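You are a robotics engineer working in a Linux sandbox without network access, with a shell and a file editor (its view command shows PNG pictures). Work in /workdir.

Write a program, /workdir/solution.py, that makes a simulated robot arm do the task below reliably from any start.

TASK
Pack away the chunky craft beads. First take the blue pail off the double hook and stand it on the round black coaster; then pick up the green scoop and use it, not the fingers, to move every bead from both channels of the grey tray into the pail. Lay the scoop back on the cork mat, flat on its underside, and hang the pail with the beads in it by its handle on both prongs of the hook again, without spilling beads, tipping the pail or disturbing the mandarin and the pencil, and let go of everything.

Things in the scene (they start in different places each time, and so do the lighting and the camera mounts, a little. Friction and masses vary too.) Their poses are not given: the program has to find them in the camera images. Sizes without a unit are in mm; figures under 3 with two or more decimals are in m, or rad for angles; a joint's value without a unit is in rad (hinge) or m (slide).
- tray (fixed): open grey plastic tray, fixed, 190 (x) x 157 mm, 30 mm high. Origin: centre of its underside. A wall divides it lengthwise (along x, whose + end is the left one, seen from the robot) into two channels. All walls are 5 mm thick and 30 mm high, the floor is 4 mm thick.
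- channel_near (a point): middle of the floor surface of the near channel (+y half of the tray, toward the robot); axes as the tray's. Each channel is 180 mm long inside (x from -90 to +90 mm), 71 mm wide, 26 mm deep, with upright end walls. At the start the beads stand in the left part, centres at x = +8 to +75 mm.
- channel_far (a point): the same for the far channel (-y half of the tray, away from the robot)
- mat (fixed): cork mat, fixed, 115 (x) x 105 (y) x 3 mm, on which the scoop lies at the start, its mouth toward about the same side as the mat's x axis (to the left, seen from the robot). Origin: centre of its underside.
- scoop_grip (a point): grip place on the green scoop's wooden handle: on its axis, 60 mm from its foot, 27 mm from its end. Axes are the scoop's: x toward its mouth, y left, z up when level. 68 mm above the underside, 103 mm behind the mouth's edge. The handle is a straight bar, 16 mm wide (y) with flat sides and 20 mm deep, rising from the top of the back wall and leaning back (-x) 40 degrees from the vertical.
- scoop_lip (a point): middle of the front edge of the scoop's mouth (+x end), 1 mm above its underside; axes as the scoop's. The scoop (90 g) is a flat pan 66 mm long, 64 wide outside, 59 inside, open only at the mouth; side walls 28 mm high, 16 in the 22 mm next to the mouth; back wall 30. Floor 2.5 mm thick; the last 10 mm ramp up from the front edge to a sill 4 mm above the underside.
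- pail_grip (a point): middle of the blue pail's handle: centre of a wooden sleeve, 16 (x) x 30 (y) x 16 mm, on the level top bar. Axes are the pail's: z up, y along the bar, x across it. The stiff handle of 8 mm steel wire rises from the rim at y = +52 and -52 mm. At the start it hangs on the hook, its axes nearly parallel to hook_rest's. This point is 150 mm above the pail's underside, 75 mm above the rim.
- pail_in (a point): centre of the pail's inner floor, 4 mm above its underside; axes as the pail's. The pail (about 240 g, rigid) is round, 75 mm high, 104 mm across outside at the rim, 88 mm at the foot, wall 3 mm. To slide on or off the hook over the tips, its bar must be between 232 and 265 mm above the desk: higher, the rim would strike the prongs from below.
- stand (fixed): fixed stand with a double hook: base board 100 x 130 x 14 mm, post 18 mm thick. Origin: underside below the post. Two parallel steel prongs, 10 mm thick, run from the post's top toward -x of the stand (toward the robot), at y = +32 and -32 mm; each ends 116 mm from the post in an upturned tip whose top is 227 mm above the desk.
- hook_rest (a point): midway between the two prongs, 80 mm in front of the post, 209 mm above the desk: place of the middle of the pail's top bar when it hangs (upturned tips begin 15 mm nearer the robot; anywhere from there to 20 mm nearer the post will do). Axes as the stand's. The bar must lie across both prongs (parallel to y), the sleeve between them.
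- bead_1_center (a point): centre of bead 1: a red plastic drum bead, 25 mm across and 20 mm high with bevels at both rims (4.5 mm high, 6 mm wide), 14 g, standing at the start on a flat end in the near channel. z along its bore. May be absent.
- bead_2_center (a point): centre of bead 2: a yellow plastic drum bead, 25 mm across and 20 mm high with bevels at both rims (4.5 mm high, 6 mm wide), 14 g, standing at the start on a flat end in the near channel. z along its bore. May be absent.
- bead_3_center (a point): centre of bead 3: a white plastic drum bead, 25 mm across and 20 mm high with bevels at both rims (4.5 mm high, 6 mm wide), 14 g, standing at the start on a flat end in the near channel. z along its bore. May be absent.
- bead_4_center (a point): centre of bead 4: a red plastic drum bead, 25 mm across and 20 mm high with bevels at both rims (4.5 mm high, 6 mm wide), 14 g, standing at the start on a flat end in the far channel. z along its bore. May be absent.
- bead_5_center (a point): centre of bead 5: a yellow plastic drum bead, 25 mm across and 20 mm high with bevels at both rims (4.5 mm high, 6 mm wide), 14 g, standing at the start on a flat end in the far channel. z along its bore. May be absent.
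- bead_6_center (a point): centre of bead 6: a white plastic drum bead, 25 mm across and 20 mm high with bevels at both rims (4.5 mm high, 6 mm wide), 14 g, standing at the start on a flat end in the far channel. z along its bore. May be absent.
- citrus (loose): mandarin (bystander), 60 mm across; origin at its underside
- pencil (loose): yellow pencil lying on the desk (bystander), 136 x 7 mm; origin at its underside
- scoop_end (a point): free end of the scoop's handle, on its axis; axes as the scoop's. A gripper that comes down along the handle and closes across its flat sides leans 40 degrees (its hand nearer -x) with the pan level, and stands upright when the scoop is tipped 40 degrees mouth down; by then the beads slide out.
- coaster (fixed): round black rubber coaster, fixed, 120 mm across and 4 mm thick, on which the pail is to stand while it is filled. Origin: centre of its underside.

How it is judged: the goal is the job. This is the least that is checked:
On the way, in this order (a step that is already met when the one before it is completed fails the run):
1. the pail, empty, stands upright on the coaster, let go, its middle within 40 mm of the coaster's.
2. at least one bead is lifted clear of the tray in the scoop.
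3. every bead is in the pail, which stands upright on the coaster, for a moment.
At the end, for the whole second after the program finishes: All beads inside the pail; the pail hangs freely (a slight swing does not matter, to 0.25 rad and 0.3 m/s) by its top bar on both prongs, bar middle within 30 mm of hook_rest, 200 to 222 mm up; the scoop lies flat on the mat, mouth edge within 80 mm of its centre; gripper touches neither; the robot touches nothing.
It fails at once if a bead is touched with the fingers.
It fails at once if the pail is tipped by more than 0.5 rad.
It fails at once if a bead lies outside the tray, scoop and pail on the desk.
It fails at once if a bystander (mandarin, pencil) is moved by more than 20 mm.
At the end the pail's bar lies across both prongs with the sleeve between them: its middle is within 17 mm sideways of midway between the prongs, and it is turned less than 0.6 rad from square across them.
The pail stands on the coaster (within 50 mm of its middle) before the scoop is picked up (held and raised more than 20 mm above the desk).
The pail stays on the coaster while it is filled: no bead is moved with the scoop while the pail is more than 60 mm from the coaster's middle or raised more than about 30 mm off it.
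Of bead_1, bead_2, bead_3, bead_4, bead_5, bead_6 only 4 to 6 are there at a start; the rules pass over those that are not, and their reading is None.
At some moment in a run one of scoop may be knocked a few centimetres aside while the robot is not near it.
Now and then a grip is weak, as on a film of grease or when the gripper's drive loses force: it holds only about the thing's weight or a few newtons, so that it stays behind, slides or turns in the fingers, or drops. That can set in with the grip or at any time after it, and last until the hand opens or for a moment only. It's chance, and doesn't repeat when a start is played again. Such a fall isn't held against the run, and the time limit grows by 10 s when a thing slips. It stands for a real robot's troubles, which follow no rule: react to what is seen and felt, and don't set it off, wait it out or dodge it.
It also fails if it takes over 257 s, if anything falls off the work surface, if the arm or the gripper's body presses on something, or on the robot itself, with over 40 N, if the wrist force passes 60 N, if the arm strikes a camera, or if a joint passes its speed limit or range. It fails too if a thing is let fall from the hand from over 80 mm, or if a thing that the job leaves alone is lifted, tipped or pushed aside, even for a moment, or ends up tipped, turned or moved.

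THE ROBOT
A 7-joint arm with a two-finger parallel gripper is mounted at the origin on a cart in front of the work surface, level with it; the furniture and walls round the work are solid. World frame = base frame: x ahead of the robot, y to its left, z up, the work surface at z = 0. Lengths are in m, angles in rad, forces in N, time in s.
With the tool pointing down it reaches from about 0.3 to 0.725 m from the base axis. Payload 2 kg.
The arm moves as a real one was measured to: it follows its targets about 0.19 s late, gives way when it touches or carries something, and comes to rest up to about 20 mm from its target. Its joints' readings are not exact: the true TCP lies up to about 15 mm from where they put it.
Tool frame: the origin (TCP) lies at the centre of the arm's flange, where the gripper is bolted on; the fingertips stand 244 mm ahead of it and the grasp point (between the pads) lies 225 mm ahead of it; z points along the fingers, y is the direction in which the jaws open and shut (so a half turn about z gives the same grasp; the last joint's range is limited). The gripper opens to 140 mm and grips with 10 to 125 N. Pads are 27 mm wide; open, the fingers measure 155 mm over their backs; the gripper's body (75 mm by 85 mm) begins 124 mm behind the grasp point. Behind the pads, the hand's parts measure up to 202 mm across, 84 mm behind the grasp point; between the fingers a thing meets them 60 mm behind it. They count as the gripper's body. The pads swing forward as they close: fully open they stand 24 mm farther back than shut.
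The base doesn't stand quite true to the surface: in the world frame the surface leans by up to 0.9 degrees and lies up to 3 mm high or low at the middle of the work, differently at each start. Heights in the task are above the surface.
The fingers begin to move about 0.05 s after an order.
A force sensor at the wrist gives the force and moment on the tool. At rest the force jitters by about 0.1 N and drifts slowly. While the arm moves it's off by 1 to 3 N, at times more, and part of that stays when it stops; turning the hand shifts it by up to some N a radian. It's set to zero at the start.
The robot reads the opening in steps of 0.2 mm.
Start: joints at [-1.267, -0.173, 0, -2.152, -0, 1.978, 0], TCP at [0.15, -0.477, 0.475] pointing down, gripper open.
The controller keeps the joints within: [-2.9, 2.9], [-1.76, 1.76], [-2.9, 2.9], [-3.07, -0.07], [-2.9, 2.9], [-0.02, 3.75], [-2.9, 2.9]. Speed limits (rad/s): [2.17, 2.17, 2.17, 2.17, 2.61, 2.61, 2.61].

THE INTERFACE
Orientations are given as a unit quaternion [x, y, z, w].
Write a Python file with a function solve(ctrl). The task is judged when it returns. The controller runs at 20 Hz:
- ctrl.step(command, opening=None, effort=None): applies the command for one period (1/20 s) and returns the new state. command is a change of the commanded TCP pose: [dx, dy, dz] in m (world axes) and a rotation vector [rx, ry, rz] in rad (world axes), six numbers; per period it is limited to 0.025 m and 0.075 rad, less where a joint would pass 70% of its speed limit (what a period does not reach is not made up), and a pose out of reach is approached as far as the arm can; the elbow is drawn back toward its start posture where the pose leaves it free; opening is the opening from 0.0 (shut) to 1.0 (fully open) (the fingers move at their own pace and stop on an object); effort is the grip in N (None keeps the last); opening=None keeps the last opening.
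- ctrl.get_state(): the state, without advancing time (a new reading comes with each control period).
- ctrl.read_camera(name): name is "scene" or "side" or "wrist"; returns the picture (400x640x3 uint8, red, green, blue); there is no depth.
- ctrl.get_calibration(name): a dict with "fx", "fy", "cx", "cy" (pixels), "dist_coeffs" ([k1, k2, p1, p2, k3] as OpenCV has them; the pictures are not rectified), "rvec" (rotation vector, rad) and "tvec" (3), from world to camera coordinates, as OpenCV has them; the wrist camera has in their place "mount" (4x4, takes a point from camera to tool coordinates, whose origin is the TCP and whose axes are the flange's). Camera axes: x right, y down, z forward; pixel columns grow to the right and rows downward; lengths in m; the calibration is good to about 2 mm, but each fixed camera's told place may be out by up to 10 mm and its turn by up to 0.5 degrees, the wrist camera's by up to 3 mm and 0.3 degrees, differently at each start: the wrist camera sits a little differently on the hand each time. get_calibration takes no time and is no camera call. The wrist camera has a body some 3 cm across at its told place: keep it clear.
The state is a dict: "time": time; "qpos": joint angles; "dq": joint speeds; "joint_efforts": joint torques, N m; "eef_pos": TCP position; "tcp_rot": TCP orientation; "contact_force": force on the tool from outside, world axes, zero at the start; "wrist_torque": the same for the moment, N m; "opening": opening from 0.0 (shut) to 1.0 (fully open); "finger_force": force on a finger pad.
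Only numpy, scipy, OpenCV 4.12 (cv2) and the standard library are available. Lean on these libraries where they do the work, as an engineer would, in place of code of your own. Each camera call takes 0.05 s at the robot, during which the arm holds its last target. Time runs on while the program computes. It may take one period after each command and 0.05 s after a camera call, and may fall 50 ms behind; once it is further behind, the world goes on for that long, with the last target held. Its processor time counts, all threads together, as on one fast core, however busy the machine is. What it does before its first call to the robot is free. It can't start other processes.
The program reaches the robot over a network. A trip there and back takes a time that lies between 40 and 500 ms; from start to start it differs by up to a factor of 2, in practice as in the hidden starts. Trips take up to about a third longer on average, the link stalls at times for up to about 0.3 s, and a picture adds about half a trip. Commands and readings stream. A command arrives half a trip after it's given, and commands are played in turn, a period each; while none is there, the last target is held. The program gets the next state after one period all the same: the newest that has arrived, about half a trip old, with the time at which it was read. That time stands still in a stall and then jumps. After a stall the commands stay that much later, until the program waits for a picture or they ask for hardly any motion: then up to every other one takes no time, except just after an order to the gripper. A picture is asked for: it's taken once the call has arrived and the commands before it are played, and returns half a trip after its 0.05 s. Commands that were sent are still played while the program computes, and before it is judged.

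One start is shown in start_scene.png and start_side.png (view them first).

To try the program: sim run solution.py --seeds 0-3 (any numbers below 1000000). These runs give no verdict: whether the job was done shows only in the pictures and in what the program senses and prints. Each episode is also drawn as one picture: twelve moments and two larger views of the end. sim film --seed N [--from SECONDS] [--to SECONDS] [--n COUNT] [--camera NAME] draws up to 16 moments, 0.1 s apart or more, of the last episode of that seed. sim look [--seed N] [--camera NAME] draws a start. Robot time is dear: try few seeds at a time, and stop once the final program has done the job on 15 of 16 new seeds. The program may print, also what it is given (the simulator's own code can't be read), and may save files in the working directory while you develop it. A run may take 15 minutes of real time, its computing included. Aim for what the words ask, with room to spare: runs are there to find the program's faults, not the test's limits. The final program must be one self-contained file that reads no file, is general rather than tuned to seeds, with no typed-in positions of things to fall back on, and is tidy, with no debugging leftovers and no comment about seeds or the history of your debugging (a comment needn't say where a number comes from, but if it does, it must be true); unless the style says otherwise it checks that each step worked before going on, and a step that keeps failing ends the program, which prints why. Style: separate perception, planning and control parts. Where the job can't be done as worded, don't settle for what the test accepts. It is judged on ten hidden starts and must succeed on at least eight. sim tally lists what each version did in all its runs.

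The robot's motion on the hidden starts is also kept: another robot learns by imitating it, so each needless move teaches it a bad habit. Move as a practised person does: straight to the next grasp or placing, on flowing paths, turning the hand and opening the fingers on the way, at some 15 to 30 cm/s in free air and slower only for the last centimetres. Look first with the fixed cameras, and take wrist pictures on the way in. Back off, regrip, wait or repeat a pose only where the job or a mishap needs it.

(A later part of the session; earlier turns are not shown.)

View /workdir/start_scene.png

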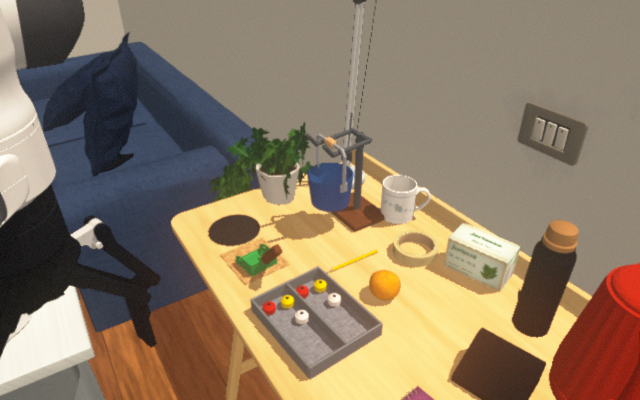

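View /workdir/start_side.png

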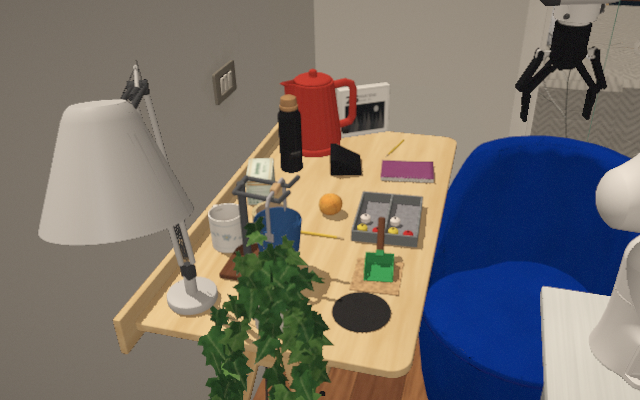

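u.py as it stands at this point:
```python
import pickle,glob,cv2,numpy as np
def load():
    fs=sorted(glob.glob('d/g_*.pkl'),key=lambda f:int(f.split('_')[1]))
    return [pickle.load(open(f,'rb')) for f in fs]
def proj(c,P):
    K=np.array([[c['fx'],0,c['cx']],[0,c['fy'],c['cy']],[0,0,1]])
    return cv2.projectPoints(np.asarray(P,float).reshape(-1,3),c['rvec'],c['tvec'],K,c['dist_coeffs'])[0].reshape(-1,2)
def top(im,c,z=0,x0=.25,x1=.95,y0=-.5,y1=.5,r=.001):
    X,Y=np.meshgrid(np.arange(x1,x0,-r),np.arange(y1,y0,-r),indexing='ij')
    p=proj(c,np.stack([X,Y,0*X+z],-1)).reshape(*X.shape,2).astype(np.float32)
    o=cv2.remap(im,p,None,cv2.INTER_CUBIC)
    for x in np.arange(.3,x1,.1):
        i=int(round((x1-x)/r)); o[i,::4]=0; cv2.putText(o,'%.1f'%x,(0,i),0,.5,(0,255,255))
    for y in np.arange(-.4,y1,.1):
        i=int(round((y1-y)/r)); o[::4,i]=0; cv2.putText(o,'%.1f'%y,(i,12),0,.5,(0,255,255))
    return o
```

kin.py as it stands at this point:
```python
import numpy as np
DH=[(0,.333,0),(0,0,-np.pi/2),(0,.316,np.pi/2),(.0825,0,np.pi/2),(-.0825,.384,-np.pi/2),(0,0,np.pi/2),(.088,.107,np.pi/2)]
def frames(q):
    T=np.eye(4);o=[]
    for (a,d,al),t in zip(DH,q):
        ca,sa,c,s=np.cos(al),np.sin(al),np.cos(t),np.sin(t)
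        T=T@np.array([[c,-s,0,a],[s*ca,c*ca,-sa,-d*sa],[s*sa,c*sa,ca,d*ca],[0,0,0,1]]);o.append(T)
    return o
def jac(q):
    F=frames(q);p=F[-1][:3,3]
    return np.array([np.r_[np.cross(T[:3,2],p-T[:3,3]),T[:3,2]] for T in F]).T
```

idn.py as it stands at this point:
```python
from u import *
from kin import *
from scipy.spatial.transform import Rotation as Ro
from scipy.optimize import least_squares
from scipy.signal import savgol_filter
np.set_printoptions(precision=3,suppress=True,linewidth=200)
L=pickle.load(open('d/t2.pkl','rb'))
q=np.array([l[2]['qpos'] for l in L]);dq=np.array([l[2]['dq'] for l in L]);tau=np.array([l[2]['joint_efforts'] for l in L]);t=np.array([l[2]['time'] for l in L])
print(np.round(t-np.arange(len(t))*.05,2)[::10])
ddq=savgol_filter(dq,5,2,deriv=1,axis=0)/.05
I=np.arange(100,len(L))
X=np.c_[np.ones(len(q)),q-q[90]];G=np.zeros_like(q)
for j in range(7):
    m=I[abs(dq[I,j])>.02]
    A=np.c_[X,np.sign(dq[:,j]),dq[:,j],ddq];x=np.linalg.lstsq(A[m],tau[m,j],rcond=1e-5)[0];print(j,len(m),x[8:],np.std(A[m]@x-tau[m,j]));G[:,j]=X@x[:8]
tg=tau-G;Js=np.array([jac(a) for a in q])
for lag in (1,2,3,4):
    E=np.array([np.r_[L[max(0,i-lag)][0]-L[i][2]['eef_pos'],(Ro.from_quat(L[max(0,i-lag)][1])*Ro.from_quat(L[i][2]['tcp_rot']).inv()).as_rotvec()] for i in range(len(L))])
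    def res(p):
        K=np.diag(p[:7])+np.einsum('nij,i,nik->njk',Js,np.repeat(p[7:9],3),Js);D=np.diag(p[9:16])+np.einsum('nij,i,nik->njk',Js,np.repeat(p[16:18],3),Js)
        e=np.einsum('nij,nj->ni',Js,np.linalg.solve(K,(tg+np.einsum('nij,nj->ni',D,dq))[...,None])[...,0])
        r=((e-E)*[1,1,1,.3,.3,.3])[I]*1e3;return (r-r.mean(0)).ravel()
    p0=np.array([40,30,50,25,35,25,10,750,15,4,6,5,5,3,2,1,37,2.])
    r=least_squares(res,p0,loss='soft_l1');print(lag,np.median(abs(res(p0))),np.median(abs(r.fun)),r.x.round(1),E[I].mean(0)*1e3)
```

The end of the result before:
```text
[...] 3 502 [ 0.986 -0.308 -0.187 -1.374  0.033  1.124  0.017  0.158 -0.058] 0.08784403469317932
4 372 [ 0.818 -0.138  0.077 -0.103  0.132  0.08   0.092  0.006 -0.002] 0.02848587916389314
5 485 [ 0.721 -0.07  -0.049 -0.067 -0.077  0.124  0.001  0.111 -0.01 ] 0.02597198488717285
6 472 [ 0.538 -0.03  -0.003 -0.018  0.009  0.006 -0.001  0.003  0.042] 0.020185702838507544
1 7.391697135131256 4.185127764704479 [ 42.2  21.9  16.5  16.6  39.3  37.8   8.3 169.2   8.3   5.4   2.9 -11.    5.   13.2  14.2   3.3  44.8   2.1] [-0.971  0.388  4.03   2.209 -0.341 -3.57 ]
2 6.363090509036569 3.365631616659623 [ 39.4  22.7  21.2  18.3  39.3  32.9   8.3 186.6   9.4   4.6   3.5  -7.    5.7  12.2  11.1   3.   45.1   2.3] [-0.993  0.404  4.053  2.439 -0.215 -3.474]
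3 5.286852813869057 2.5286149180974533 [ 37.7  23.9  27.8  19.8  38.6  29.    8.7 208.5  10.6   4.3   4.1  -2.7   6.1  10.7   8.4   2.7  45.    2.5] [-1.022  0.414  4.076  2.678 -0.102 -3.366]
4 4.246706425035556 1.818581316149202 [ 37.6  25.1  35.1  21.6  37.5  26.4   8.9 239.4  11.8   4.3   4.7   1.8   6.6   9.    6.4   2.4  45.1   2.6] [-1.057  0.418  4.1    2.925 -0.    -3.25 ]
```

```bash
cd /workdir; cat >> idn.py <<'E'
print('---')
from scipy.signal import lfilter
Pc=np.array([np.r_[l[0],(Ro.from_quat(l[1])*Ro.from_quat(L[90][1]).inv()).as_rotvec()] for l in L])
Pm=np.array([np.r_[l[2]['eef_pos'],(Ro.from_quat(l[2]['tcp_rot'])*Ro.from_quat(L[90][1]).inv()).as_rotvec()] for l in L])
n=np.arange(len(L));tt=(t-.02)/.05
def res(p,full=False):
    a=np.exp(-1/p[19]);F=lfilter([1-a],[1,-a],Pc,axis=0)
    E=np.array([np.interp(tt-p[18],n,F[:,k]) for k in range(6)]).T-Pm
    K=np.diag(p[:7])+np.einsum('nij,i,nik->njk',Js,np.repeat(p[7:9],3),Js);D=np.diag(p[9:16])+np.einsum('nij,i,nik->njk',Js,np.repeat(p[16:18],3),Js)
    e=np.einsum('nij,nj->ni',Js,np.linalg.solve(K,(tg+np.einsum('nij,nj->ni',D,dq))[...,None])[...,0])
    r=((e-E)*[1,1,1,.3,.3,.3])[I]*1e3;return (r-r.mean(0)).ravel()
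p0=np.array([40,30,50,25,35,25,10,400,15,4,6,5,5,3,2,1,37,2.,2,1])
r=least_squares(res,p0,loss='soft_l1');print(np.median(abs(res(p0))),np.median(abs(r.fun)),r.x.round(1))
for kx in (400,750):
  f=lambda z:res(np.r_[p0[:7],kx,15,p0[9:18]*z[2],z[:2]]);r=least_squares(f,[2,1,1],loss='soft_l1');print(kx,np.median(abs(r.fun)),r.x)
E
python3 idn.py | sed -n '/---/,$p'
```

```text
---
4.900108918396211 0.2740823193465955 [ 38.4  32.8  48.7  25.9  35.   26.6  11.3 406.8  14.1   6.1   7.3   7.6   6.    2.8   2.5   1.3  33.9   1.7   6.8   0.6]
400 0.3122854868374506 [6.914 0.361 1.026]
750 1.0200011464827696 [6.042 2.632 0.636]
```

```bash
cd /workdir; cat >> idn.py <<'E'
print('+++')
dt=np.round(t-n*.05,2);print([(i,dt[i]) for i in n if abs(dt[i]-.02)>.03])
for a in list(range(0,60,30))+list(range(90,760,60)):
  I=np.arange(a,a+40)
  f=lambda z:res(np.r_[p0[:18],z[0],.3]);r=least_squares(f,[3],loss='soft_l1');print(a,np.median(abs(r.fun)).round(2),r.x)
E
python3 idn.py | sed -n '/+++/,$p' | sed 's/np.int64//g;s/np.float64//g'
```

```text
+++
[((3), (-0.03)), ((4), (-0.08)), ((5), (-0.13)), ((6), (-0.18)), ((40), (-0.02)), ((46), (-0.03)), ((47), (-0.08)), ((74), (-0.02)), ((75), (-0.07)), ((163), (-0.05)), ((164), (-0.1)), ((186), (-0.02)), ((187), (-0.07)), ((188), (-0.12)), ((306), (-0.04)), ((307), (-0.09)), ((461), (-0.03)), ((550), (-0.05)), ((551), (-0.1)), ((552), (-0.15)), ((680), (-0.06)), ((681), (-0.11)), ((745), (-0.06)), ((746), (-0.11)), ((747), (-0.16)), ((748), (-0.21))]
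0 2.02 [7.23]
30 0.6 [6.77]
90 0.21 [6.966]
150 0.25 [7.104]
210 0.23 [7.144]
270 0.22 [6.872]
330 0.15 [6.876]
390 0.16 [6.931]
450 0.16 [6.943]
510 0.34 [6.92]
570 0.21 [6.922]
630 0.22 [6.869]
690 0.3 [6.95]
750 0.3 [7.416]
```

```bash
cd /workdir; cat > lag.py <<'E'
from u import *
from kin import *
from scipy.spatial.transform import Rotation as Ro
np.set_printoptions(precision=2,suppress=True,linewidth=200)
Kq=np.array([40,30,50,25,35,25,10.]);Kx=np.repeat([400,15.],3);Dq=np.array([4,6,5,5,3,2,1.]);Dx=np.repeat([37,2.],3);Fr=np.array([.95,1.3,.75,1.,.82,.72,.53])
for f in ('d/t1_14021.pkl','d/t1_18773.pkl'):
    L=pickle.load(open(f,'rb'))['log'];t=np.array([l[2]['time'] for l in L]);P=np.array([l[0] for l in L])
    for a in (0,60,160,220,280):
        I=np.arange(a+14,a+36);est=[]
        for i in I:
            s=L[i][2];J=jac(s['qpos']);K=np.diag(Kq)+J.T*Kx@J;D=np.diag(Dq)+J.T*Dx@J
            est.append(s['eef_pos']+(J@np.linalg.solve(K,D@s['dq']+Fr*np.tanh(s['dq']/.02)))[:3])
        est=np.array(est);lags=np.arange(0,10,.1)
        e=[np.abs(np.array([np.interp(I-l,np.arange(len(P)),P[:,k]) for k in range(3)]).T-est).mean() for l in lags]
        dt=t[a:a+60]-np.arange(60)*.05;print(a,lags[np.argmin(e)].round(1),(min(e)*1e3).round(1),(dt.max()-dt.min()).round(2))
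E
python3 lag.py
```

```text
0 3.3 2.5 0.02
60 3.4 2.4 0.02
160 3.5 2.4 0.06
220 3.2 3.5 0.18
280 3.3 2.3 0.02
0 3.8 2.9 0.03
60 5.9 7.8 0.17
160 5.4 2.5 0.11
220 3.9 3.2 0.03
280 4.3 3.1 0.11
```

```bash
cd /workdir; cat > nul.py <<'E'
exec(open('lag.py').read().split('for f in')[0])
for f in ('d/t1_14021.pkl','d/t2.pkl'):
  L=pickle.load(open(f,'rb'));L=L['log'] if 't1' in f else L
  q0=np.array([-1.267,-0.173,0,-2.152,0,1.978,0])
  for k in (0,.002,.005,.01,.015,.02,.03,.05,.1):
    q=L[0][2]['qpos'].copy();Q=[]
    for p,r,s in L:
        for it in range(3):
            T=frames(q)[-1];e=np.r_[p-T[:3,3],(Ro.from_quat(r)*Ro.from_matrix(T[:3,:3]).inv()).as_rotvec()];J=jac(q);Ji=np.linalg.pinv(J)
            q=q+Ji@e+(it==0)*k*(np.eye(7)-Ji@J)@(q0-q)
        Q.append(q)
    Q=np.array(Q);M=np.array([l[2]['qpos'] for l in L]);E=Q[:-6]-M[6:]
    print(k,np.sqrt((E**2).mean(0))*1e3)
E
python3 nul.py
```

```text
0 [293.55  38.77 331.76  36.91 112.63  24.84  89.12]
0.002 [245.44  34.84 275.3   36.85  87.22  22.09  72.21]
0.005 [212.39  32.51 237.11  36.99  72.74  21.68  63.39]
0.01 [193.2   31.08 213.49  37.02  63.02  21.44  59.61]
0.015 [190.46  30.72 208.38  36.93  59.7   21.21  59.05]
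0.02 [192.93  30.72 209.27  36.85  58.52  21.06  59.15]
0.03 [200.63  31.01 214.78  36.76  57.94  20.91  59.57]
0.05 [212.36  31.71 223.87  36.69  58.15  20.72  60.06]
0.1 [225.57  33.05 234.31  36.64  59.34  20.47  60.63]
0 [59.73 46.37 74.1  66.44 32.73 44.32 51.43]
0.002 [49.68 46.3  61.19 66.46 29.4  44.43 50.08]
0.005 [46.17 46.25 56.61 66.47 28.34 44.45 49.52]
0.01 [45.66 46.21 55.81 66.47 28.31 44.42 49.22]
0.015 [45.95 46.2  56.02 66.47 28.51 44.4  49.04]
0.02 [46.3  46.19 56.32 66.47 28.69 44.4  48.9 ]
0.03 [46.98 46.17 56.91 66.48 28.93 44.42 48.67]
0.05 [48.01 46.12 57.78 66.5  29.06 44.51 48.38]
0.1 [49.25 46.02 58.73 66.54 28.79 44.72 48.16]
```

```bash
cd /workdir; cat > nul.py <<'E'
exec(open('lag.py').read().split('for f in')[0])
np.set_printoptions(precision=3)
q0=np.array([-1.267,-0.173,0,-2.152,0,1.978,0])
L=pickle.load(open('d/t1_14021.pkl','rb'))['log']
for l in L[::10]:
    s=l[2];q=s['qpos'];n=np.linalg.svd(jac(q))[2][-1];n*=np.sign(n[2]);print(q,n,(n@s['dq']).round(3),(n@(q0-q)).round(3))
from scipy.optimize import least_squares
def simq(L,w):
    q=L[0][2]['qpos'].copy();Q=[]
    for p,r,s in L:
        for it in range(2):
            T=frames(q)[-1];e=np.r_[p-T[:3,3],(Ro.from_quat(r)*Ro.from_matrix(T[:3,:3]).inv()).as_rotvec()];J=jac(q);Ji=np.linalg.pinv(J)
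            q=q+Ji@e+(it==0)*(np.eye(7)-Ji@J)@(w*(q0-q))
        Q.append(q)
    return np.array(Q)
M=np.array([l[2]['qpos'] for l in L])
r=least_squares(lambda w:(simq(L,w)[:-6]-M[6:]).ravel(),np.ones(7)*.01,max_nfev=12);print(r.x,r.fun.reshape(-1,7).std(0))
E
python3 nul.py
```

```text
[-1.267 -0.171  0.    -2.153 -0.     1.978  0.   ] [-0.717 -0.     0.679 -0.     0.125  0.    -0.098] 0.001 0.0
[-1.262 -0.171  0.003 -2.154  0.     1.978  0.004] [-0.717 -0.     0.679  0.     0.125 -0.    -0.098] -0.006 0.002
[-1.166 -0.163  0.123 -2.174  0.016  2.001  0.284] [-0.715 -0.014  0.681  0.     0.122 -0.002 -0.095] -0.059 0.014
[-0.991 -0.042  0.275 -2.102  0.016  2.058  0.746] [-0.711 -0.008  0.702  0.     0.034 -0.    -0.026] -0.147 0.023
[-0.862  0.115  0.297 -1.952 -0.025  2.059  0.989] [-0.689  0.024  0.715  0.    -0.096 -0.002  0.067] -0.062 -0.01
[-0.818  0.132  0.255 -1.931 -0.027  2.059  1.002] [-0.685  0.024  0.716  0.001 -0.11  -0.002  0.076] -0.125 0.039
[-0.764  0.132  0.2   -1.93  -0.027  2.059  1.002] [-0.685  0.018  0.716  0.001 -0.109 -0.002  0.075] -0.068 0.118
[-0.736  0.132  0.183 -1.925 -0.027  2.059  1.009] [-0.685  0.017  0.716  0.001 -0.108 -0.002  0.075] -0.08 0.15
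[-0.603  0.148  0.192 -1.834 -0.027  1.995  1.149] [-0.679  0.02   0.72   0.001 -0.119 -0.002  0.08 ] -0.13 0.21
[-0.409  0.273  0.226 -1.55  -0.056  1.831  1.37 ] [-0.63   0.04   0.735  0.002 -0.21  -0.009  0.129] -0.149 0.166
[-0.28   0.433  0.218 -1.257 -0.081  1.691  1.474] [-0.549  0.052  0.751  0.005 -0.323 -0.017  0.167] -0.114 0.065
[-0.244  0.461  0.177 -1.208 -0.081  1.671  1.476] [-0.534  0.044  0.753  0.005 -0.34  -0.018  0.171] -0.084 0.096
[-0.21   0.461  0.134 -1.205 -0.076  1.67   1.476] [-0.536  0.033  0.754  0.005 -0.339 -0.016  0.17 ] -0.032 0.159
[-0.197  0.463  0.115 -1.204 -0.067  1.67   1.476] [-0.535  0.029  0.753  0.004 -0.34  -0.014  0.17 ] -0.065 0.186
[-0.184  0.475  0.097 -1.231 -0.059  1.689  1.476] [-0.537  0.025  0.75   0.004 -0.344 -0.013  0.175] -0.047 0.208
[-0.172  0.475  0.08  -1.245 -0.051  1.702  1.476] [-0.54   0.02   0.748  0.003 -0.343 -0.011  0.176] -0.039 0.235
[-0.158  0.475  0.061 -1.245 -0.043  1.703  1.476] [-0.54   0.016  0.748  0.003 -0.343 -0.01   0.176] -0.022 0.264
[-0.154  0.472  0.058 -1.256 -0.042  1.714  1.449] [-0.542  0.015  0.747  0.003 -0.342 -0.009  0.176] -0.065 0.276
[-0.151  0.31   0.076 -1.536 -0.041  1.83   1.04 ] [-0.622  0.015  0.735  0.002 -0.231 -0.007  0.14 ] -0.123 0.474
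[-0.149  0.046  0.113 -1.941 -0.015  1.965  0.407] [-0.7    0.004  0.712  0.    -0.036 -0.     0.026] -0.042 0.691
[-0.116 -0.113  0.114 -2.164  0.     2.03   0.043] [-0.714 -0.009  0.692  0.     0.087 -0.    -0.067] -0.007 0.746
[-0.102 -0.127  0.101 -2.184  0.     2.038  0.014] [-0.714 -0.009  0.69   0.     0.098 -0.    -0.075] -0.042 0.764
[-0.082 -0.127  0.081 -2.184  0.     2.038  0.014] [-0.714 -0.007  0.69   0.     0.098 -0.    -0.075] -0.025 0.791
[-0.078 -0.127  0.061 -2.184  0.011  2.038  0.014] [-0.714 -0.005  0.69   0.     0.097 -0.001 -0.075] -0.091 0.807
[-0.159 -0.018 -0.067 -2.084  0.164  1.922  0.135] [-0.709  0.001  0.705  0.     0.013 -0.002 -0.01 ] 0.028 0.832
[-0.38   0.27  -0.19  -1.821  0.414  1.698  0.399] [-0.655 -0.036  0.724 -0.014 -0.165  0.064  0.119] 0.162 0.778
[-0.54   0.423 -0.196 -1.686  0.538  1.599  0.607] [-0.612 -0.055  0.725 -0.024 -0.24   0.116  0.158] 0.173 0.709
[-0.597  0.431 -0.131 -1.671  0.539  1.596  0.65 ] [-0.611 -0.039  0.726 -0.024 -0.244  0.117  0.158] 0.155 0.612
[-0.661  0.431 -0.059 -1.67   0.528  1.596  0.665] [-0.612 -0.02   0.726 -0.024 -0.242  0.114  0.158] 0.096 0.504
[-0.688  0.433 -0.031 -1.666  0.516  1.596  0.669] [-0.612 -0.013  0.726 -0.024 -0.243  0.112  0.16 ] 0.11 0.457
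[-0.752  0.513 -0.005 -1.57   0.483  1.586  0.669] [-0.585 -0.007  0.725 -0.026 -0.29   0.118  0.181] 0.123 0.39
[-0.836  0.696  0.019 -1.326  0.437  1.506  0.669] [-0.514 -0.     0.726 -0.03  -0.386  0.123  0.21 ] 0.113 0.319
[-0.888  0.837  0.052 -1.122  0.401  1.434  0.669] [-0.448  0.009  0.728 -0.031 -0.456  0.116  0.215] 0.086 0.257
[-0.906  0.857  0.082 -1.09   0.379  1.426  0.669] [-0.437  0.019  0.729 -0.03  -0.467  0.109  0.216] 0.069 0.204
[-0.925  0.859  0.111 -1.089  0.36   1.426  0.669] [-0.437  0.029  0.728 -0.029 -0.468  0.104  0.218] 0.034 0.15
[-0.931  0.859  0.123 -1.089  0.353  1.426  0.669] [-0.437  0.033  0.728 -0.029 -0.468  0.103  0.219] 0.034 0.129
[-0.935  0.859  0.138 -1.092  0.348  1.426  0.674] [-0.437  0.039  0.728 -0.029 -0.468  0.102  0.22 ] 0.026 0.106
[-0.935  0.842  0.152 -1.136  0.348  1.442  0.677] [-0.45   0.045  0.725 -0.028 -0.457  0.103  0.223] 0.027 0.085
[-0.935  0.813  0.16  -1.185  0.348  1.463  0.678] [-0.465  0.048  0.723 -0.028 -0.443  0.104  0.225] 0.007 0.073
[-0.938  0.809  0.163 -1.193  0.348  1.466  0.679] [-0.467  0.049  0.723 -0.027 -0.441  0.104  0.226] 0.006 0.068
[-0.94   0.809  0.166 -1.194  0.347  1.467  0.68 ] [-0.467  0.05   0.723 -0.027 -0.441  0.103  0.226] 0.007 0.062
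[-0.941  0.809  0.168 -1.194  0.346  1.467  0.681] [-0.467  0.051  0.723 -0.027 -0.442  0.103  0.226] 0.009 0.059
[-0.941  0.809  0.173 -1.194  0.346  1.467  0.686] [-0.467  0.052  0.722 -0.027 -0.442  0.103  0.226] 0.006 0.052
[-0.941  0.809  0.174 -1.194  0.345  1.468  0.687] [-0.467  0.053  0.722 -0.027 -0.442  0.103  0.226] 0.001 0.05
[-0.941  0.809  0.175 -1.194  0.344  1.468  0.688] [-0.467  0.053  0.722 -0.027 -0.442  0.103  0.226] 0.004 0.049
[-0.941  0.809  0.176 -1.194  0.344  1.468  0.689] [-0.467  0.053  0.722 -0.027 -0.442  0.103  0.226] 0.006 0.048
[-0.941  0.809  0.18  -1.194  0.344  1.469  0.694] [-0.466  0.055  0.722 -0.027 -0.442  0.103  0.226] 0.005 0.041
[-0.941  0.809  0.181 -1.194  0.343  1.469  0.694] [-0.466  0.055  0.722 -0.027 -0.442  0.102  0.226] 0.0 0.041
[-0.941  0.809  0.181 -1.194  0.343  1.469  0.695] [-0.466  0.055  0.722 -0.027 -0.442  0.102  0.226] 0.0 0.04
[-0.941  0.809  0.181 -1.194  0.342  1.469  0.695] [-0.466  0.055  0.722 -0.027 -0.442  0.102  0.226] 0.004 0.039
[-0.944  0.809  0.181 -1.194  0.341  1.469  0.695] [-0.466  0.055  0.722 -0.027 -0.442  0.102  0.226] 0.004 0.037
[-0.944  0.809  0.181 -1.194  0.341  1.469  0.695] [-0.466  0.055  0.722 -0.027 -0.442  0.102  0.226] -0.002 0.037
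[-0.944  0.809  0.181 -1.194  0.341  1.469  0.695] [-0.466  0.055  0.722 -0.027 -0.442  0.102  0.226] 0.0 0.037
[-0.944  0.788  0.188 -1.227  0.34   1.503  0.695] [-0.475  0.058  0.72  -0.026 -0.436  0.101  0.226] 0.085 0.026
[-0.832  0.43   0.225 -1.67   0.301  1.798  0.807] [-0.606  0.055  0.716 -0.016 -0.282  0.068  0.182] -0.013 0.028
[-0.575 -0.029  0.345 -2.119  0.101  2.045  1.247] [-0.71  -0.007  0.704  0.     0.024 -0.002 -0.018] -0.115 0.269
[-0.427 -0.142  0.424 -2.195 -0.072  2.053  1.56 ] [-0.712 -0.046  0.684 -0.002  0.12   0.007 -0.092] -0.147 0.462
[-0.381 -0.142  0.388 -2.197 -0.095  2.053  1.585] [-0.712 -0.042  0.684 -0.002  0.119  0.01  -0.091] -0.174 0.522
[-0.001  0.024  0.033 -0.066  0.1   -0.167 -0.005] [0.008 0.026 0.007 0.038 0.01  0.025 0.019]
```

```bash
cd /workdir; sed -i '/^for l in L\[::10\]/,+1d;$d' nul.py; cat >> nul.py <<'E'
for idx in ([2,4],[2,4,5],[1,2,3,4,5]):
  def W(z):
    w=np.zeros(7);w[idx]=z;return w
  r=least_squares(lambda z:(simq(L,W(z))[:-6]-M[6:]).ravel(),np.ones(len(idx))*.03,max_nfev=12);print(r.x,r.fun.reshape(-1,7).std(0))
E
python3 nul.py
```

```text
[0.035 0.031] [0.008 0.026 0.01  0.038 0.011 0.025 0.02 ]
[ 0.035  0.032 -0.002] [0.008 0.026 0.01  0.038 0.011 0.025 0.02 ]
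[ 0.002  0.033 -0.094  0.058 -0.035] [0.007 0.026 0.009 0.038 0.011 0.025 0.02 ]
```

```bash
cd /workdir; python3 - <<'E'
from u import *
from kin import *
from scipy.spatial.transform import Rotation as Ro
d=pickle.load(open('d/t1_14021.pkl','rb'))
P=[p[0] for p in d['pics']]
z=lambda im,x,y,w,h,f:cv2.resize(im[y:y+h,x:x+w],None,fx=f,fy=f,interpolation=cv2.INTER_CUBIC)
cv2.imwrite('pics/z.png',np.vstack([np.hstack([z(P[3],750-640+0,140,200,120,4),z(P[4],240,160,200,120,4)]),np.hstack([z(P[1],310,110,200,160,4),z(P[0],250,70,200,160,4)])])[:,:,::-1])
print('finger',P[0][300,160],P[4][300,450],P[4][260,420],'coaster',P[3][160,350],'traywall',P[0][200,266],P[0][220,300])
D=load()
for dd in D[:12]:
  im=dd['scene'];c=dd['scene_c']
  print([ (n,im[int(v),int(u)].tolist()) for n,p in dict(coast=(.5,.01,0),pail=(.70,-.11,.09),desk=(.6,-.08,0),tray=(.47,-.35,0)).items() for u,v in proj(c,[p])],im[250,150],im[130,170])
# reach
def Rt(yaw,lean): return Ro.from_euler('z',yaw)*Ro.from_euler('y',-lean)*Ro.from_matrix([[-1,0,0],[0,1,0],[0,0,-1]])
for lean in(.7,.5,.35):
 for g,yaw in(((.56,-.45,.07),np.pi/2-.15),((.57,-.44,.07),np.pi/2+.15),((.57,-.44,.13),np.pi/2+.15)):
  r=Rt(yaw,lean);p=np.array(g)-r.apply([0,0,.225]);q=np.array([-.93,.86,.11,-1.09,.36,1.43,.67])
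  for i in range(200):
    T=frames(q)[-1];e=np.r_[p-T[:3,3],(r*Ro.from_matrix(T[:3,:3]).inv()).as_rotvec()];J=jac(q);Ji=J.T@np.linalg.inv(J@J.T+1e-3*np.eye(6))
    q=q+Ji@e*.5-(np.eye(7)-np.linalg.pinv(J)@J)@(q*[0,0,.03,0,.03,0,0])
  print(lean,g,q.round(2),np.linalg.norm(e).round(4))
E
```

View /workdir/pics/z.png

```text
finger [16 16 18] [17 16 16] [18 16 17] coaster [26 26 23] traywall [78 74 72] [173 171 159]
[('coast', [49, 48, 43]), ('pail', [32, 67, 101]), ('desk', [111, 63, 34]), ('tray', [159, 150, 138])] [43 51 63] [35 46 53]
[('coast', [239, 198, 121]), ('pail', [75, 77, 105]), ('desk', [124, 78, 47]), ('tray', [160, 149, 139])] [54 52 59] [60 70 94]
[('coast', [48, 49, 44]), ('pail', [28, 55, 90]), ('desk', [252, 225, 134]), ('tray', [183, 181, 172])] [34 41 54] [ 65  77 101]
[('coast', [46, 43, 41]), ('pail', [19, 49, 85]), ('desk', [253, 224, 133]), ('tray', [163, 152, 147])] [35 41 56] [57 71 93]
[('coast', [49, 42, 39]), ('pail', [21, 44, 73]), ('desk', [245, 231, 135]), ('tray', [191, 180, 170])] [31 39 48] [37 40 49]
[('coast', [75, 66, 46]), ('pail', [59, 68, 86]), ('desk', [245, 228, 131]), ('tray', [182, 172, 162])] [44 45 51] [48 62 80]
[('coast', [67, 57, 49]), ('pail', [64, 66, 86]), ('desk', [250, 226, 138]), ('tray', [184, 168, 169])] [38 41 57] [30 39 50]
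[('coast', [79, 62, 46]), ('pail', [51, 53, 70]), ('desk', [91, 60, 35]), ('tray', [177, 172, 162])] [42 39 44] [28 31 44]
[('coast', [78, 61, 44]), ('pail', [63, 67, 85]), ('desk', [247, 226, 125]), ('tray', [193, 176, 162])] [50 50 57] [40 41 56]
[('coast', [50, 45, 44]), ('pail', [27, 48, 80]), ('desk', [251, 228, 140]), ('tray', [189, 184, 172])] [30 32 45] [28 32 44]
[('coast', [252, 223, 132]), ('pail', [90, 91, 119]), ('desk', [252, 218, 123]), ('tray', [170, 153, 146])] [75 65 73] [47 55 66]
[('coast', [48, 46, 43]), ('pail', [35, 69, 110]), ('desk', [248, 211, 126]), ('tray', [155, 151, 143])] [42 48 63] [57 69 91]
0.7 (0.56, -0.45, 0.07) [-0.99  1.38  0.41 -0.32  0.13  1.22  0.93] 0.0521
0.7 (0.57, -0.44, 0.07) [-0.86  1.51  0.34 -0.04  0.07  0.99  0.72] 0.1034
0.7 (0.57, -0.44, 0.13) [-0.86  1.45  0.36 -0.02  0.06  0.91  0.76] 0.1094
0.5 (0.56, -0.45, 0.07) [-0.94  1.25  0.31 -0.47  0.1   1.4   0.93] 0.0091
0.5 (0.57, -0.44, 0.07) [-0.85  1.31  0.24 -0.34  0.08  1.25  0.7 ] 0.0457
0.5 (0.57, -0.44, 0.13) [-0.85  1.25  0.26 -0.3   0.07  1.16  0.72] 0.0545
0.35 (0.56, -0.45, 0.07) [-0.87  0.96  0.14 -0.94  0.17  1.69  0.9 ] 0.0
0.35 (0.57, -0.44, 0.07) [-0.81  1.22  0.17 -0.47  0.06  1.41  0.7 ] 0.0056
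0.35 (0.57, -0.44, 0.13) [-0.81  1.14  0.18 -0.47  0.07  1.33  0.71] 0.0139
```

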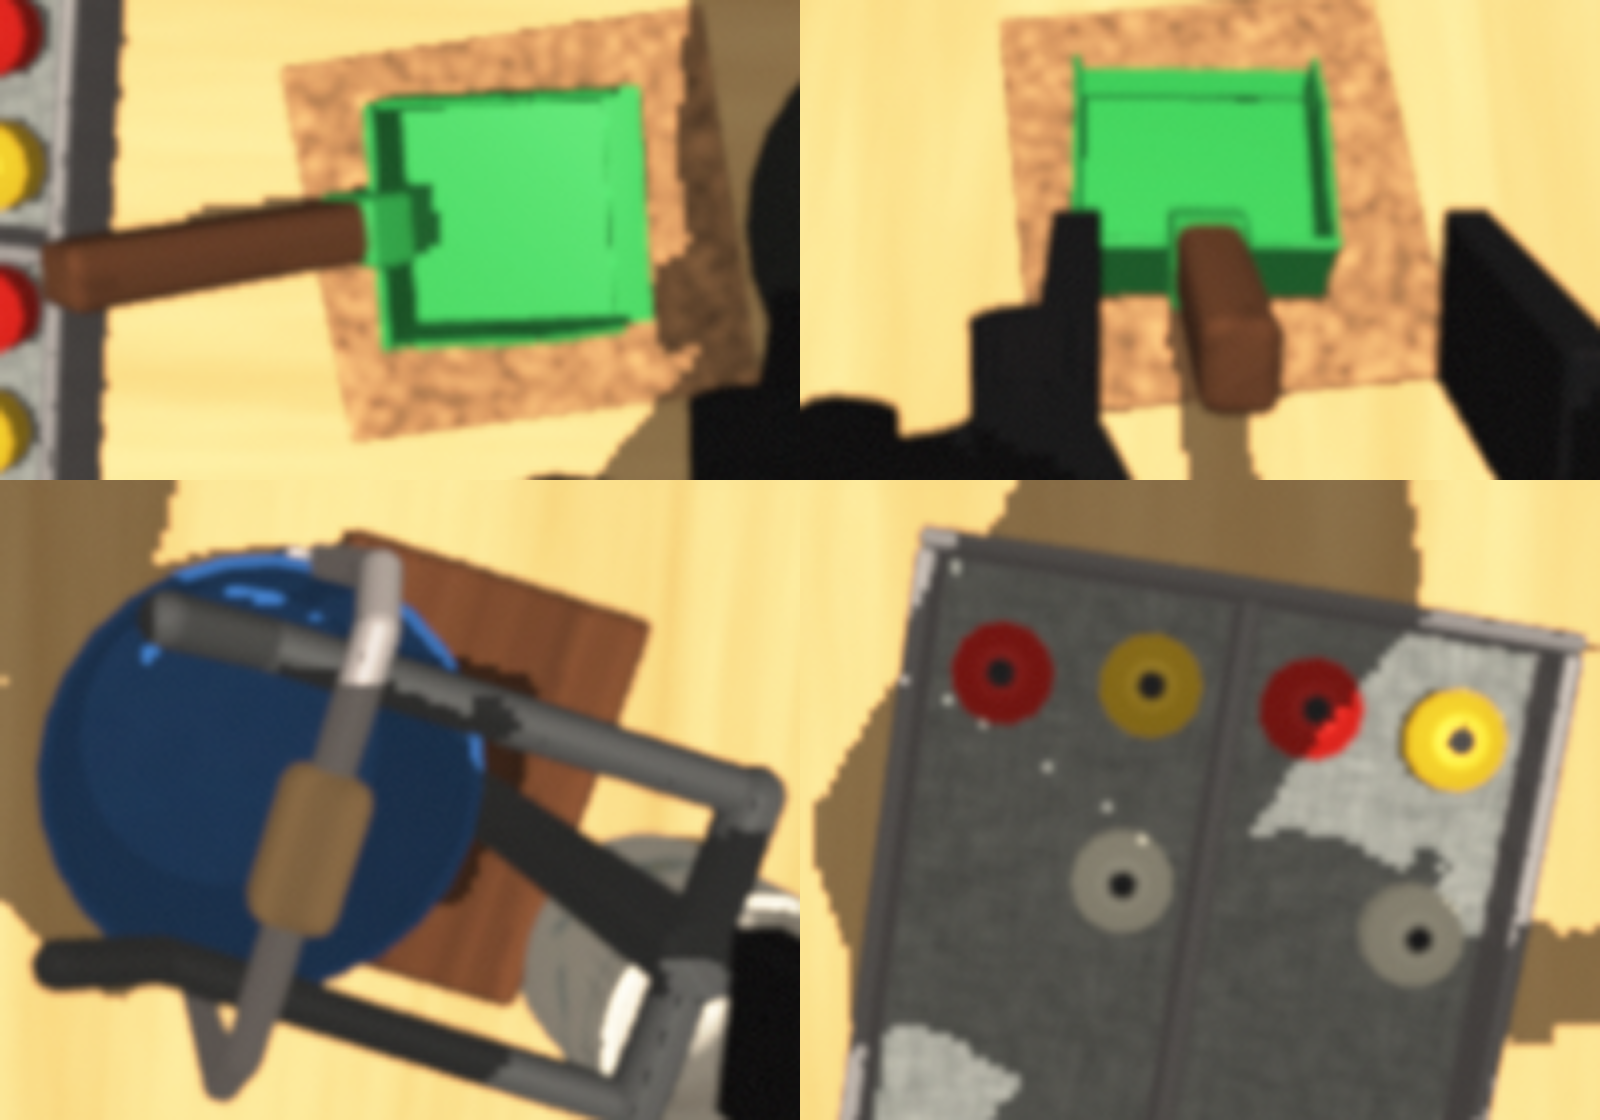

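```bash
cd /workdir; mkdir -p src; cat > src/0_head.py <<'E'
"""Pack the beads: pail to the coaster, beads into it with the scoop, everything back.

Parts: geometry helpers, perception (edge models fitted to the pictures), control
(smooth paths for a soft arm with joint friction), planning (poses and paths), and
the job itself, which checks each step and recovers from slips and knocks.
Lengths are in m and poses are 4x4 matrices, unless said otherwise.
"""
from collections import deque
from itertools import product

import cv2
import numpy as np
from scipy.spatial import ConvexHull
from scipy.spatial.transform import Rotation

MM = 1e-3
DEG = np.pi / 180


class Failure(Exception):
    """The job cannot go on."""


class Slip(Exception):
    """The thing in the hand has moved in the fingers or has left them."""


# ======================================================================= geometry

def pose(x=0.0, y=0.0, z=0.0, yaw=0.0, pitch=0.0, roll=0.0):
    """Pose from a position and z-y-x angles; a positive pitch lowers the x axis."""
    T = np.eye(4)
    T[:3, :3] = Rotation.from_euler("ZYX", [yaw, pitch, roll]).as_matrix()
    T[:3, 3] = x, y, z
    return T


def from_vector(v):
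    """Pose from a position and a rotation vector."""
    T = np.eye(4)
    T[:3, :3] = cv2.Rodrigues(np.array(v[3:], float))[0]
    T[:3, 3] = v[:3]
    return T


def difference(A, B):
    """Shift and rotation vector, in the parent's axes, that take pose B to pose A."""
    return np.r_[A[:3, 3] - B[:3, 3], Rotation.from_matrix(A[:3, :3] @ B[:3, :3].T).as_rotvec()]


def displaced(T, v):
    """Pose T shifted and turned about its own origin by v, in the parent's axes."""
    out = from_vector(v)
    out[:3, :3] = out[:3, :3] @ T[:3, :3]
    out[:3, 3] += T[:3, 3]
    return out


def raised(T, height):
    return pose(z=height) @ T


def transform(T, points):
    return np.asarray(points, float) @ T[:3, :3].T + T[:3, 3]


def yaw_of(T):
    return np.arctan2(T[1, 0], T[0, 0])


def tilt_of(T):
    return np.arccos(np.clip(T[2, 2], -1, 1))


def levelled(T):
    return pose(*T[:3, 3], yaw=yaw_of(T))


inv = np.linalg.inv
norm = np.linalg.norm

E
cat > src/2_control.py <<'E'

# ======================================================================== control

PERIOD = 0.05
GRASP_POINT = pose(z=0.225)
FULL_OPENING = 0.140

# Modified Denavit-Hartenberg rows (a, d, alpha) and the arm's impedance and friction.
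LINKS = [(0, .333, 0), (0, 0, -90 * DEG), (0, .316, 90 * DEG), (.0825, 0, 90 * DEG),
         (-.0825, .384, -90 * DEG), (0, 0, 90 * DEG), (.088, .107, 90 * DEG)]
JOINT_STIFFNESS = np.diag([40., 30, 50, 25, 35, 25, 10])
TOOL_STIFFNESS = np.array([400., 400, 400, 15, 15, 15])
JOINT_DAMPING = np.diag([4., 6, 5, 5, 3, 2, 1])
TOOL_DAMPING = np.array([37., 37, 37, 2, 2, 2])
JOINT_FRICTION = np.array([.95, 1.3, .75, 1., .82, .72, .53])
ELBOW_RETURN = np.array([0, 0, .033, 0, .033, 0, 0])


def kinematics(q):
    """TCP pose and Jacobian at joint angles q."""
    T, axes, origins = np.eye(4), [], []
    for (a, d, alpha), angle in zip(LINKS, q):
        ca, sa, c, s = np.cos(alpha), np.sin(alpha), np.cos(angle), np.sin(angle)
        T = T @ np.array([[c, -s, 0, a], [s * ca, c * ca, -sa, -d * sa],
                          [s * sa, c * sa, ca, d * ca], [0, 0, 0, 1]])
        axes.append(T[:3, 2])
        origins.append(T[:3, 3])
    return T, np.hstack([np.cross(axes, T[:3, 3] - np.array(origins)), axes]).T


def smooth_path(start, waypoints, blend):
    """One pose per period along (pose, speed) waypoints, corners rounded over `blend` s."""
    lever = 0.28  # a radian of turning takes as long as this many metres of travel
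    base = start
    knots, times = [np.zeros(6)], [0.0]
    for T, speed in waypoints:
        knot = difference(T, base)
        leg = knot - knots[-1]
        times.append(times[-1] + max(norm(leg[:3]), lever * norm(leg[3:]), 1e-4) / speed)
        knots.append(knot)
    window = np.hanning(round(blend / PERIOD) + 2)[1:-1]
    t = np.arange(2 - len(window), np.ceil(times[-1] / PERIOD) + len(window)) * PERIOD
    path = [np.convolve(np.interp(t, times, k), window / window.sum(), "valid") for k in np.array(knots).T]
    return [displaced(base, v) for v in np.array(path).T]


class Arm:
    """Streams paths to the robot, making up for friction, load and slow drift."""

    def __init__(self, ctrl):
        self.ctrl = ctrl
        self.state = ctrl.get_state()
        self.target = self.tcp           # where the TCP is meant to be
        self.commanded = self.tcp        # what the robot has been told
        self.q = np.array(self.state["qpos"], float)
        self.recent = deque([self.target], maxlen=12)
        self.forces = deque([self.state["contact_force"]], maxlen=4)
        self.sliding = np.zeros(7)       # direction in which each joint last moved
        self.trim = np.zeros(6)
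        self.load, self.load_wanted, self.load_point = 0.0, 0.0, np.zeros(3)
        self.held_width = None
        self.order = {}

    @property
    def tcp(self):
        T = np.eye(4)
        T[:3, :3] = Rotation.from_quat(self.state["tcp_rot"]).as_matrix()
        T[:3, 3] = self.state["eef_pos"]
        return T

    @property
    def force(self):
        return np.mean(self.forces, axis=0)

    @property
    def width(self):
        return self.state["opening"] * FULL_OPENING

    @property
    def time(self):
        return self.state["time"]

    def set_fingers(self, width, effort=None):
        """The order goes out with the next step."""
        self.order = dict(opening=width / FULL_OPENING, effort=effort)

    def carry(self, weight, point=(0, 0, 0)):
        """Tell the weight in the hand, in N, and where it acts, in the tool frame."""
        self.load_wanted = weight
        if weight:
            self.load_point = np.array(point, float)

    def _feed_forward(self, target):
        """Offset of the command whose spring torques cancel friction, damping and load."""
        T, J = kinematics(self.q)
        J_inv = J.T @ inv(J @ J.T + 1e-4 * np.eye(6))
        dq = J_inv @ difference(target, T) - (np.eye(7) - J_inv @ J) @ (ELBOW_RETURN * self.q)
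        self.q += dq
        self.sliding = np.clip(self.sliding + np.clip(dq / 0.0015, -0.5, 0.5), -1, 1)
        self.load += np.clip(self.load_wanted - self.load, -0.4, 0.4)
        lift = np.array([0, 0, self.load])
        wrench = np.r_[lift, np.cross(target[:3, :3] @ self.load_point, lift)]
        damping = JOINT_DAMPING + J.T * TOOL_DAMPING @ J
        torque = 0.9 * JOINT_FRICTION * self.sliding + 0.5 * damping @ dq / PERIOD + J.T @ wrench
        return J @ np.linalg.solve(JOINT_STIFFNESS + J.T * TOOL_STIFFNESS @ J, torque)

    def _track_error(self):
        """Error against the nearest point of the recent path, which the link's delay leaves alone."""
        tcp = self.tcp
        errors = np.array([difference(T, tcp) for T in self.recent])
        weight = np.array([1, 1, 1, .1, .1, .1])
        a, leg = errors[:-1], np.diff(errors, axis=0)
        u = np.clip(-(a * leg) @ weight / (leg ** 2 @ weight + 1e-12), 0, 1)
        nearest = a + u[:, None] * leg
        speed = np.sqrt(leg ** 2 @ weight).max() / PERIOD
        return nearest[np.argmin(nearest ** 2 @ weight)], speed

    def step(self, target, free=True):
        """One period toward a TCP pose. Drift is trimmed only in free air."""
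        self.target = target
        self.recent.append(target)
        if free:
            error, speed = self._track_error()
            limit = np.array([.015, .015, .015, .04, .04, .04])
            self.trim = np.clip(self.trim + 0.1 / (1 + (speed / 0.1) ** 2) * error, -limit, limit)
        command = difference(displaced(target, self._feed_forward(target) + self.trim), self.commanded)
        command /= max(1, norm(command[:3]) / 0.024, norm(command[3:]) / 0.07)
        self.commanded = displaced(self.commanded, command)
        self.state = self.ctrl.step(command, **self.order)
        self.order = {}
        self.forces.append(self.state["contact_force"])
        if self.held_width and self.width < 0.5 * self.held_width:
            raise Slip("the fingers have shut on nothing")

    def move(self, waypoints, frame=GRASP_POINT, free=True, until=None, blend=0.5):
        """Lead `frame` (given in the tool frame) through waypoints. True if `until` stopped it."""
        to_tcp = inv(frame)
        for T in smooth_path(self.target @ frame, waypoints, blend):
            self.step(T @ to_tcp, free)
            if until is not None and until():
                return True
        return False

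    def hold(self, seconds, free=True):
        for _ in range(round(seconds / PERIOD)):
            self.step(self.target, free)

    def settle(self, tolerance=np.inf, frame=GRASP_POINT, free=True, timeout=2.0):
        """Wait until the arm has caught up and `frame` is within tolerance of its target."""
        seen = deque(maxlen=3)
        for _ in range(round(timeout / PERIOD)):
            stamp = self.time
            self.step(self.target, free)
            if self.time > stamp:
                seen.append(self.tcp @ frame)
            if len(seen) == seen.maxlen and norm(difference(seen[-1], seen[0])[:3]) < 0.6 * MM:
                if norm(difference(self.target @ frame, seen[-1])[:3]) < tolerance:
                    return
E
cat > t3.py <<'E'
import pickle,time
def R(x,y,z,yaw,lean): return pose(x,y,z,yaw,-lean)@np.diag([-1,1,-1,1.])
def solve(ctrl):
    np.set_printoptions(precision=1,suppress=True)
    a=Arm(ctrl);h=np.pi/2;pics=[]
    out={n:ctrl.read_camera(n) for n in('scene','side')}
    for n in('scene','side','wrist'): out[n+'_c']=ctrl.get_calibration(n)
    F=pose(-.08,0,.31)
    def go(*w):
        t=a.time;a.move(w);o=[round(a.time-t,1)]
        for i in range(4):
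            a.hold(.3);e=difference(a.target@F,a.tcp@F);o.append(e[:3]*1e3)
        print(*o,e[3:]/DEG,a.trim*1e3)
        im=ctrl.read_camera('wrist');pics.append((im,ctrl.get_state()))
    a.set_fingers(.06)
    go((R(.69,-.08,.29,h,0),.28))
    go((R(.69,-.08,.26,h,0),.06))
    go((R(.6,-.05,.28,1.5*h,0),.25),(R(.5,0,.2,2*h,0),.25))
    go((R(.5,-.2,.17,h,.2),.25))
    go((R(.5,-.2,.13,h,.2),.08))
    go((R(.54,-.42,.15,h,.2),.25))
    go((R(.544,-.42,.11,h,.2),.06))
    go((R(.544,-.34,.11,h,.2),.06))
    go((R(.5,-.04,.22,h,0),.25),(R(.5,-.04,.22,h,-.6),.2))
    go((R(.46,-.42,.15,h,.2),.25))
    go((R(.456,-.42,.11,h,.2),.06))
    out['pics']=pics
    pickle.dump(out,open('d/t3_%d.pkl'%(int(time.time()*1000)%100000),'wb'))
E
cat src/0_head.py src/2_control.py t3.py > r.py; sim run r.py --seeds 6-7
```

```text
seed 6: ran (37.73 s)
  peaks (forces smoothed over 0.04 s; joint_speed as a share of its limit): {'wrist_N': 2.89, 'joint_speed': 0.49}
  printed:
    3.2 [ 2.2 -2.3  4.1] [-2.4  1.5  6. ] [-2.6  2.8  4.2] [-2.9  2.6  0.2] [0.1 0.2 0.4] [-3.7 -0.4  8.9  6.8 -0.3 -1.7]
    1.4 [ 2.5 -0.1 -0.3] [ 1.1  0.2 -1.7] [ 0.2  0.2 -0.9] [ 0.1  0.1 -0.2] [0.  0.1 0. ] [-2.1 -0.4  4.3  6.  -6.1 -0. ]
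    2.5 [ 2.3 -3.6 -0. ] [ 1.6 -3.  -0.3] [ 1.6 -1.  -0.3] [ 1.6  0.5 -0.3] [ 0.1  0.3 -0. ] [ 3.  -0.8  2.9 -4.3  3.4  6.9]
    2.5 [0.6 5.6 3.5] [-1.2  2.6  3.2] [-1.6  1.9  3.1] [-1.6  2.7  3.1] [ 0.3 -0.4 -0.2] [-4.6  1.6  7.2 11.6 -7.6 -9.3]
    1.4 [ 3.2 -6.3 -3.2] [ 2.4 -5.9 -3.2] [ 4.7 -2.3 -0.6] [3.3 1.3 1.4] [ 0.4  0.1 -0.4] [ 6.9 -3.8  5.6  0.1  2.2  1.4]
    1.7 [-4.6  7.2  2.2] [-6.3  5.2  1.7] [-6.1  4.9  1.8] [-4.2  4.4  0.9] [-0.1 -0.2 -0.1] [-7.2  5.3  7.9  6.2 -2.4 -5. ]
    1.4 [ 6.6 -6.4 -2. ] [ 6.7 -6.  -2. ] [ 2.9 -2.2 -1.3] [-2.5  2.6  1.5] [ 0.5  0.4 -0.1] [ 6.3 -6.5  5.5  6.8 -1.1 -2.7]
    2.1 [ 2.1  3.1 -0.7] [1.5 3.8 0.1] [1.5 3.7 0.5] [1.3 2.1 0.4] [ 0.   0.  -0.1] [-0.4  2.   5.  -3.2  2.1 -2.6]
    2.9 [ 3.6 -4.1  2.1] [ 1.9 -1.   0.4] [ 1.2  0.2 -0.1] [ 0.8  1.  -0.5] [ 0.2 -0.1  0.3] [-1.  -1.1  5.3 -0.7 -8.7  3.6]
    2.3 [2.9 9.5 5.8] [-3.8  3.9  4.1] [-5.2  4.2  0.2] [-5.6  4.6 -1.5] [ 0.6  0.6 -0. ] [-3.8  3.2  6.6 17.5  7.3 -5. ]
    1.5 [ 2.9 -3.7 -0.6] [ 1.  -1.5 -0.2] [ 0.2 -0.1  0. ] [0.3 0.1 0.1] [ 0.1  0.1 -0.2] [ 0.8 -1.4  5.4  2.5 -3.6  0.3]
seed 7: ran (36.42 s)
  peaks (forces smoothed over 0.04 s; joint_speed as a share of its limit): {'wrist_N': 2.3, 'joint_speed': 0.49}
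  printed:
    3.1 [-0.7 -3.5  6.6] [-2.5  2.7  5.2] [-2.7  2.2  2.3] [-2.9  1.  -1.3] [0.1 0.3 0.2] [-3.7  0.1  7.4  6.4  1.7  0.4]
    1.3 [ 2.1  0.1 -0.3] [ 1.1  0.1 -1.5] [ 0.5  0.1 -0.6] [ 0.5  0.1 -0.3] [0. 0. 0.] [-2.  -0.4  4.4  6.1 -5.8  0. ]
    2.4 [ 1.7 -3.2 -0.2] [ 1.5 -2.9 -0.2] [ 1.5 -0.7 -0.3] [ 1.5  0.3 -0.3] [ 0.1  0.3 -0. ] [ 2.9 -0.8  2.9 -3.3  3.6  5.7]
    2.4 [1.5 5.1 3.3] [-0.7  3.6  3.2] [-1.4  1.8  3.1] [-1.8  1.6  3. ] [ 0.3 -0.4 -0.3] [-4.2  1.9  7.1 11.7 -7.6 -9.9]
    1.3 [ 2.7 -5.7 -3. ] [ 2.1 -5.5 -3.1] [ 4.6 -2.2 -0.6] [3.  1.1 1.2] [ 0.4  0.1 -0.4] [ 6.2 -3.5  5.7  0.5  1.4  1.2]
    1.5 [-5.1  6.2  2.1] [-6.3  4.6  1.9] [-5.7  5.   1.9] [-3.7  4.3  0.7] [-0.1 -0.1 -0. ] [-6.7  5.1  7.8  6.6 -1.6 -4.6]
    1.3 [ 5.7 -5.3 -2. ] [ 5.3 -4.5 -2.1] [ 1.5 -1.1 -0.8] [-2.3  2.1  1.6] [ 0.3  0.3 -0. ] [ 4.7 -5.1  6.   7.  -0.8 -2.7]
    1.9 [ 2.1  3.2 -0.8] [1.7 3.7 0.2] [1.6 3.7 0.6] [1.4 2.4 0.6] [ 0.   0.  -0.1] [-0.4  2.   4.9 -3.2  2.2 -2.4]
    2.9 [ 3.  -3.1  1.5] [ 1.8 -1.   0.4] [ 1.3 -0.  -0.1] [ 0.9  0.8 -0.4] [ 0.2 -0.1  0.2] [-1.2 -1.1  5.2 -0.5 -8.7  3.5]
    2.2 [-1.3  6.1  4.9] [-3.9  4.2  2.8] [-4.3  5.7 -0.7] [-4.2  4.9 -0.4] [0.5 0.5 0.1] [-3.9  3.4  5.3 18.2  7.7 -3.2]
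    1.3 [ 2.1 -2.8  0.1] [ 1.  -1.3  0.4] [ 0.7 -0.6  0.6] [ 0.9 -0.5  0.6] [-0.   0.1 -0.2] [ 0.7 -1.2  6.2  2.5 -3.2 -0.9]
seed 6 drawn, picture: /workdir/pics/film_31_6.png
seed 7 drawn, picture: /workdir/pics/film_31_7.png
2 run
```

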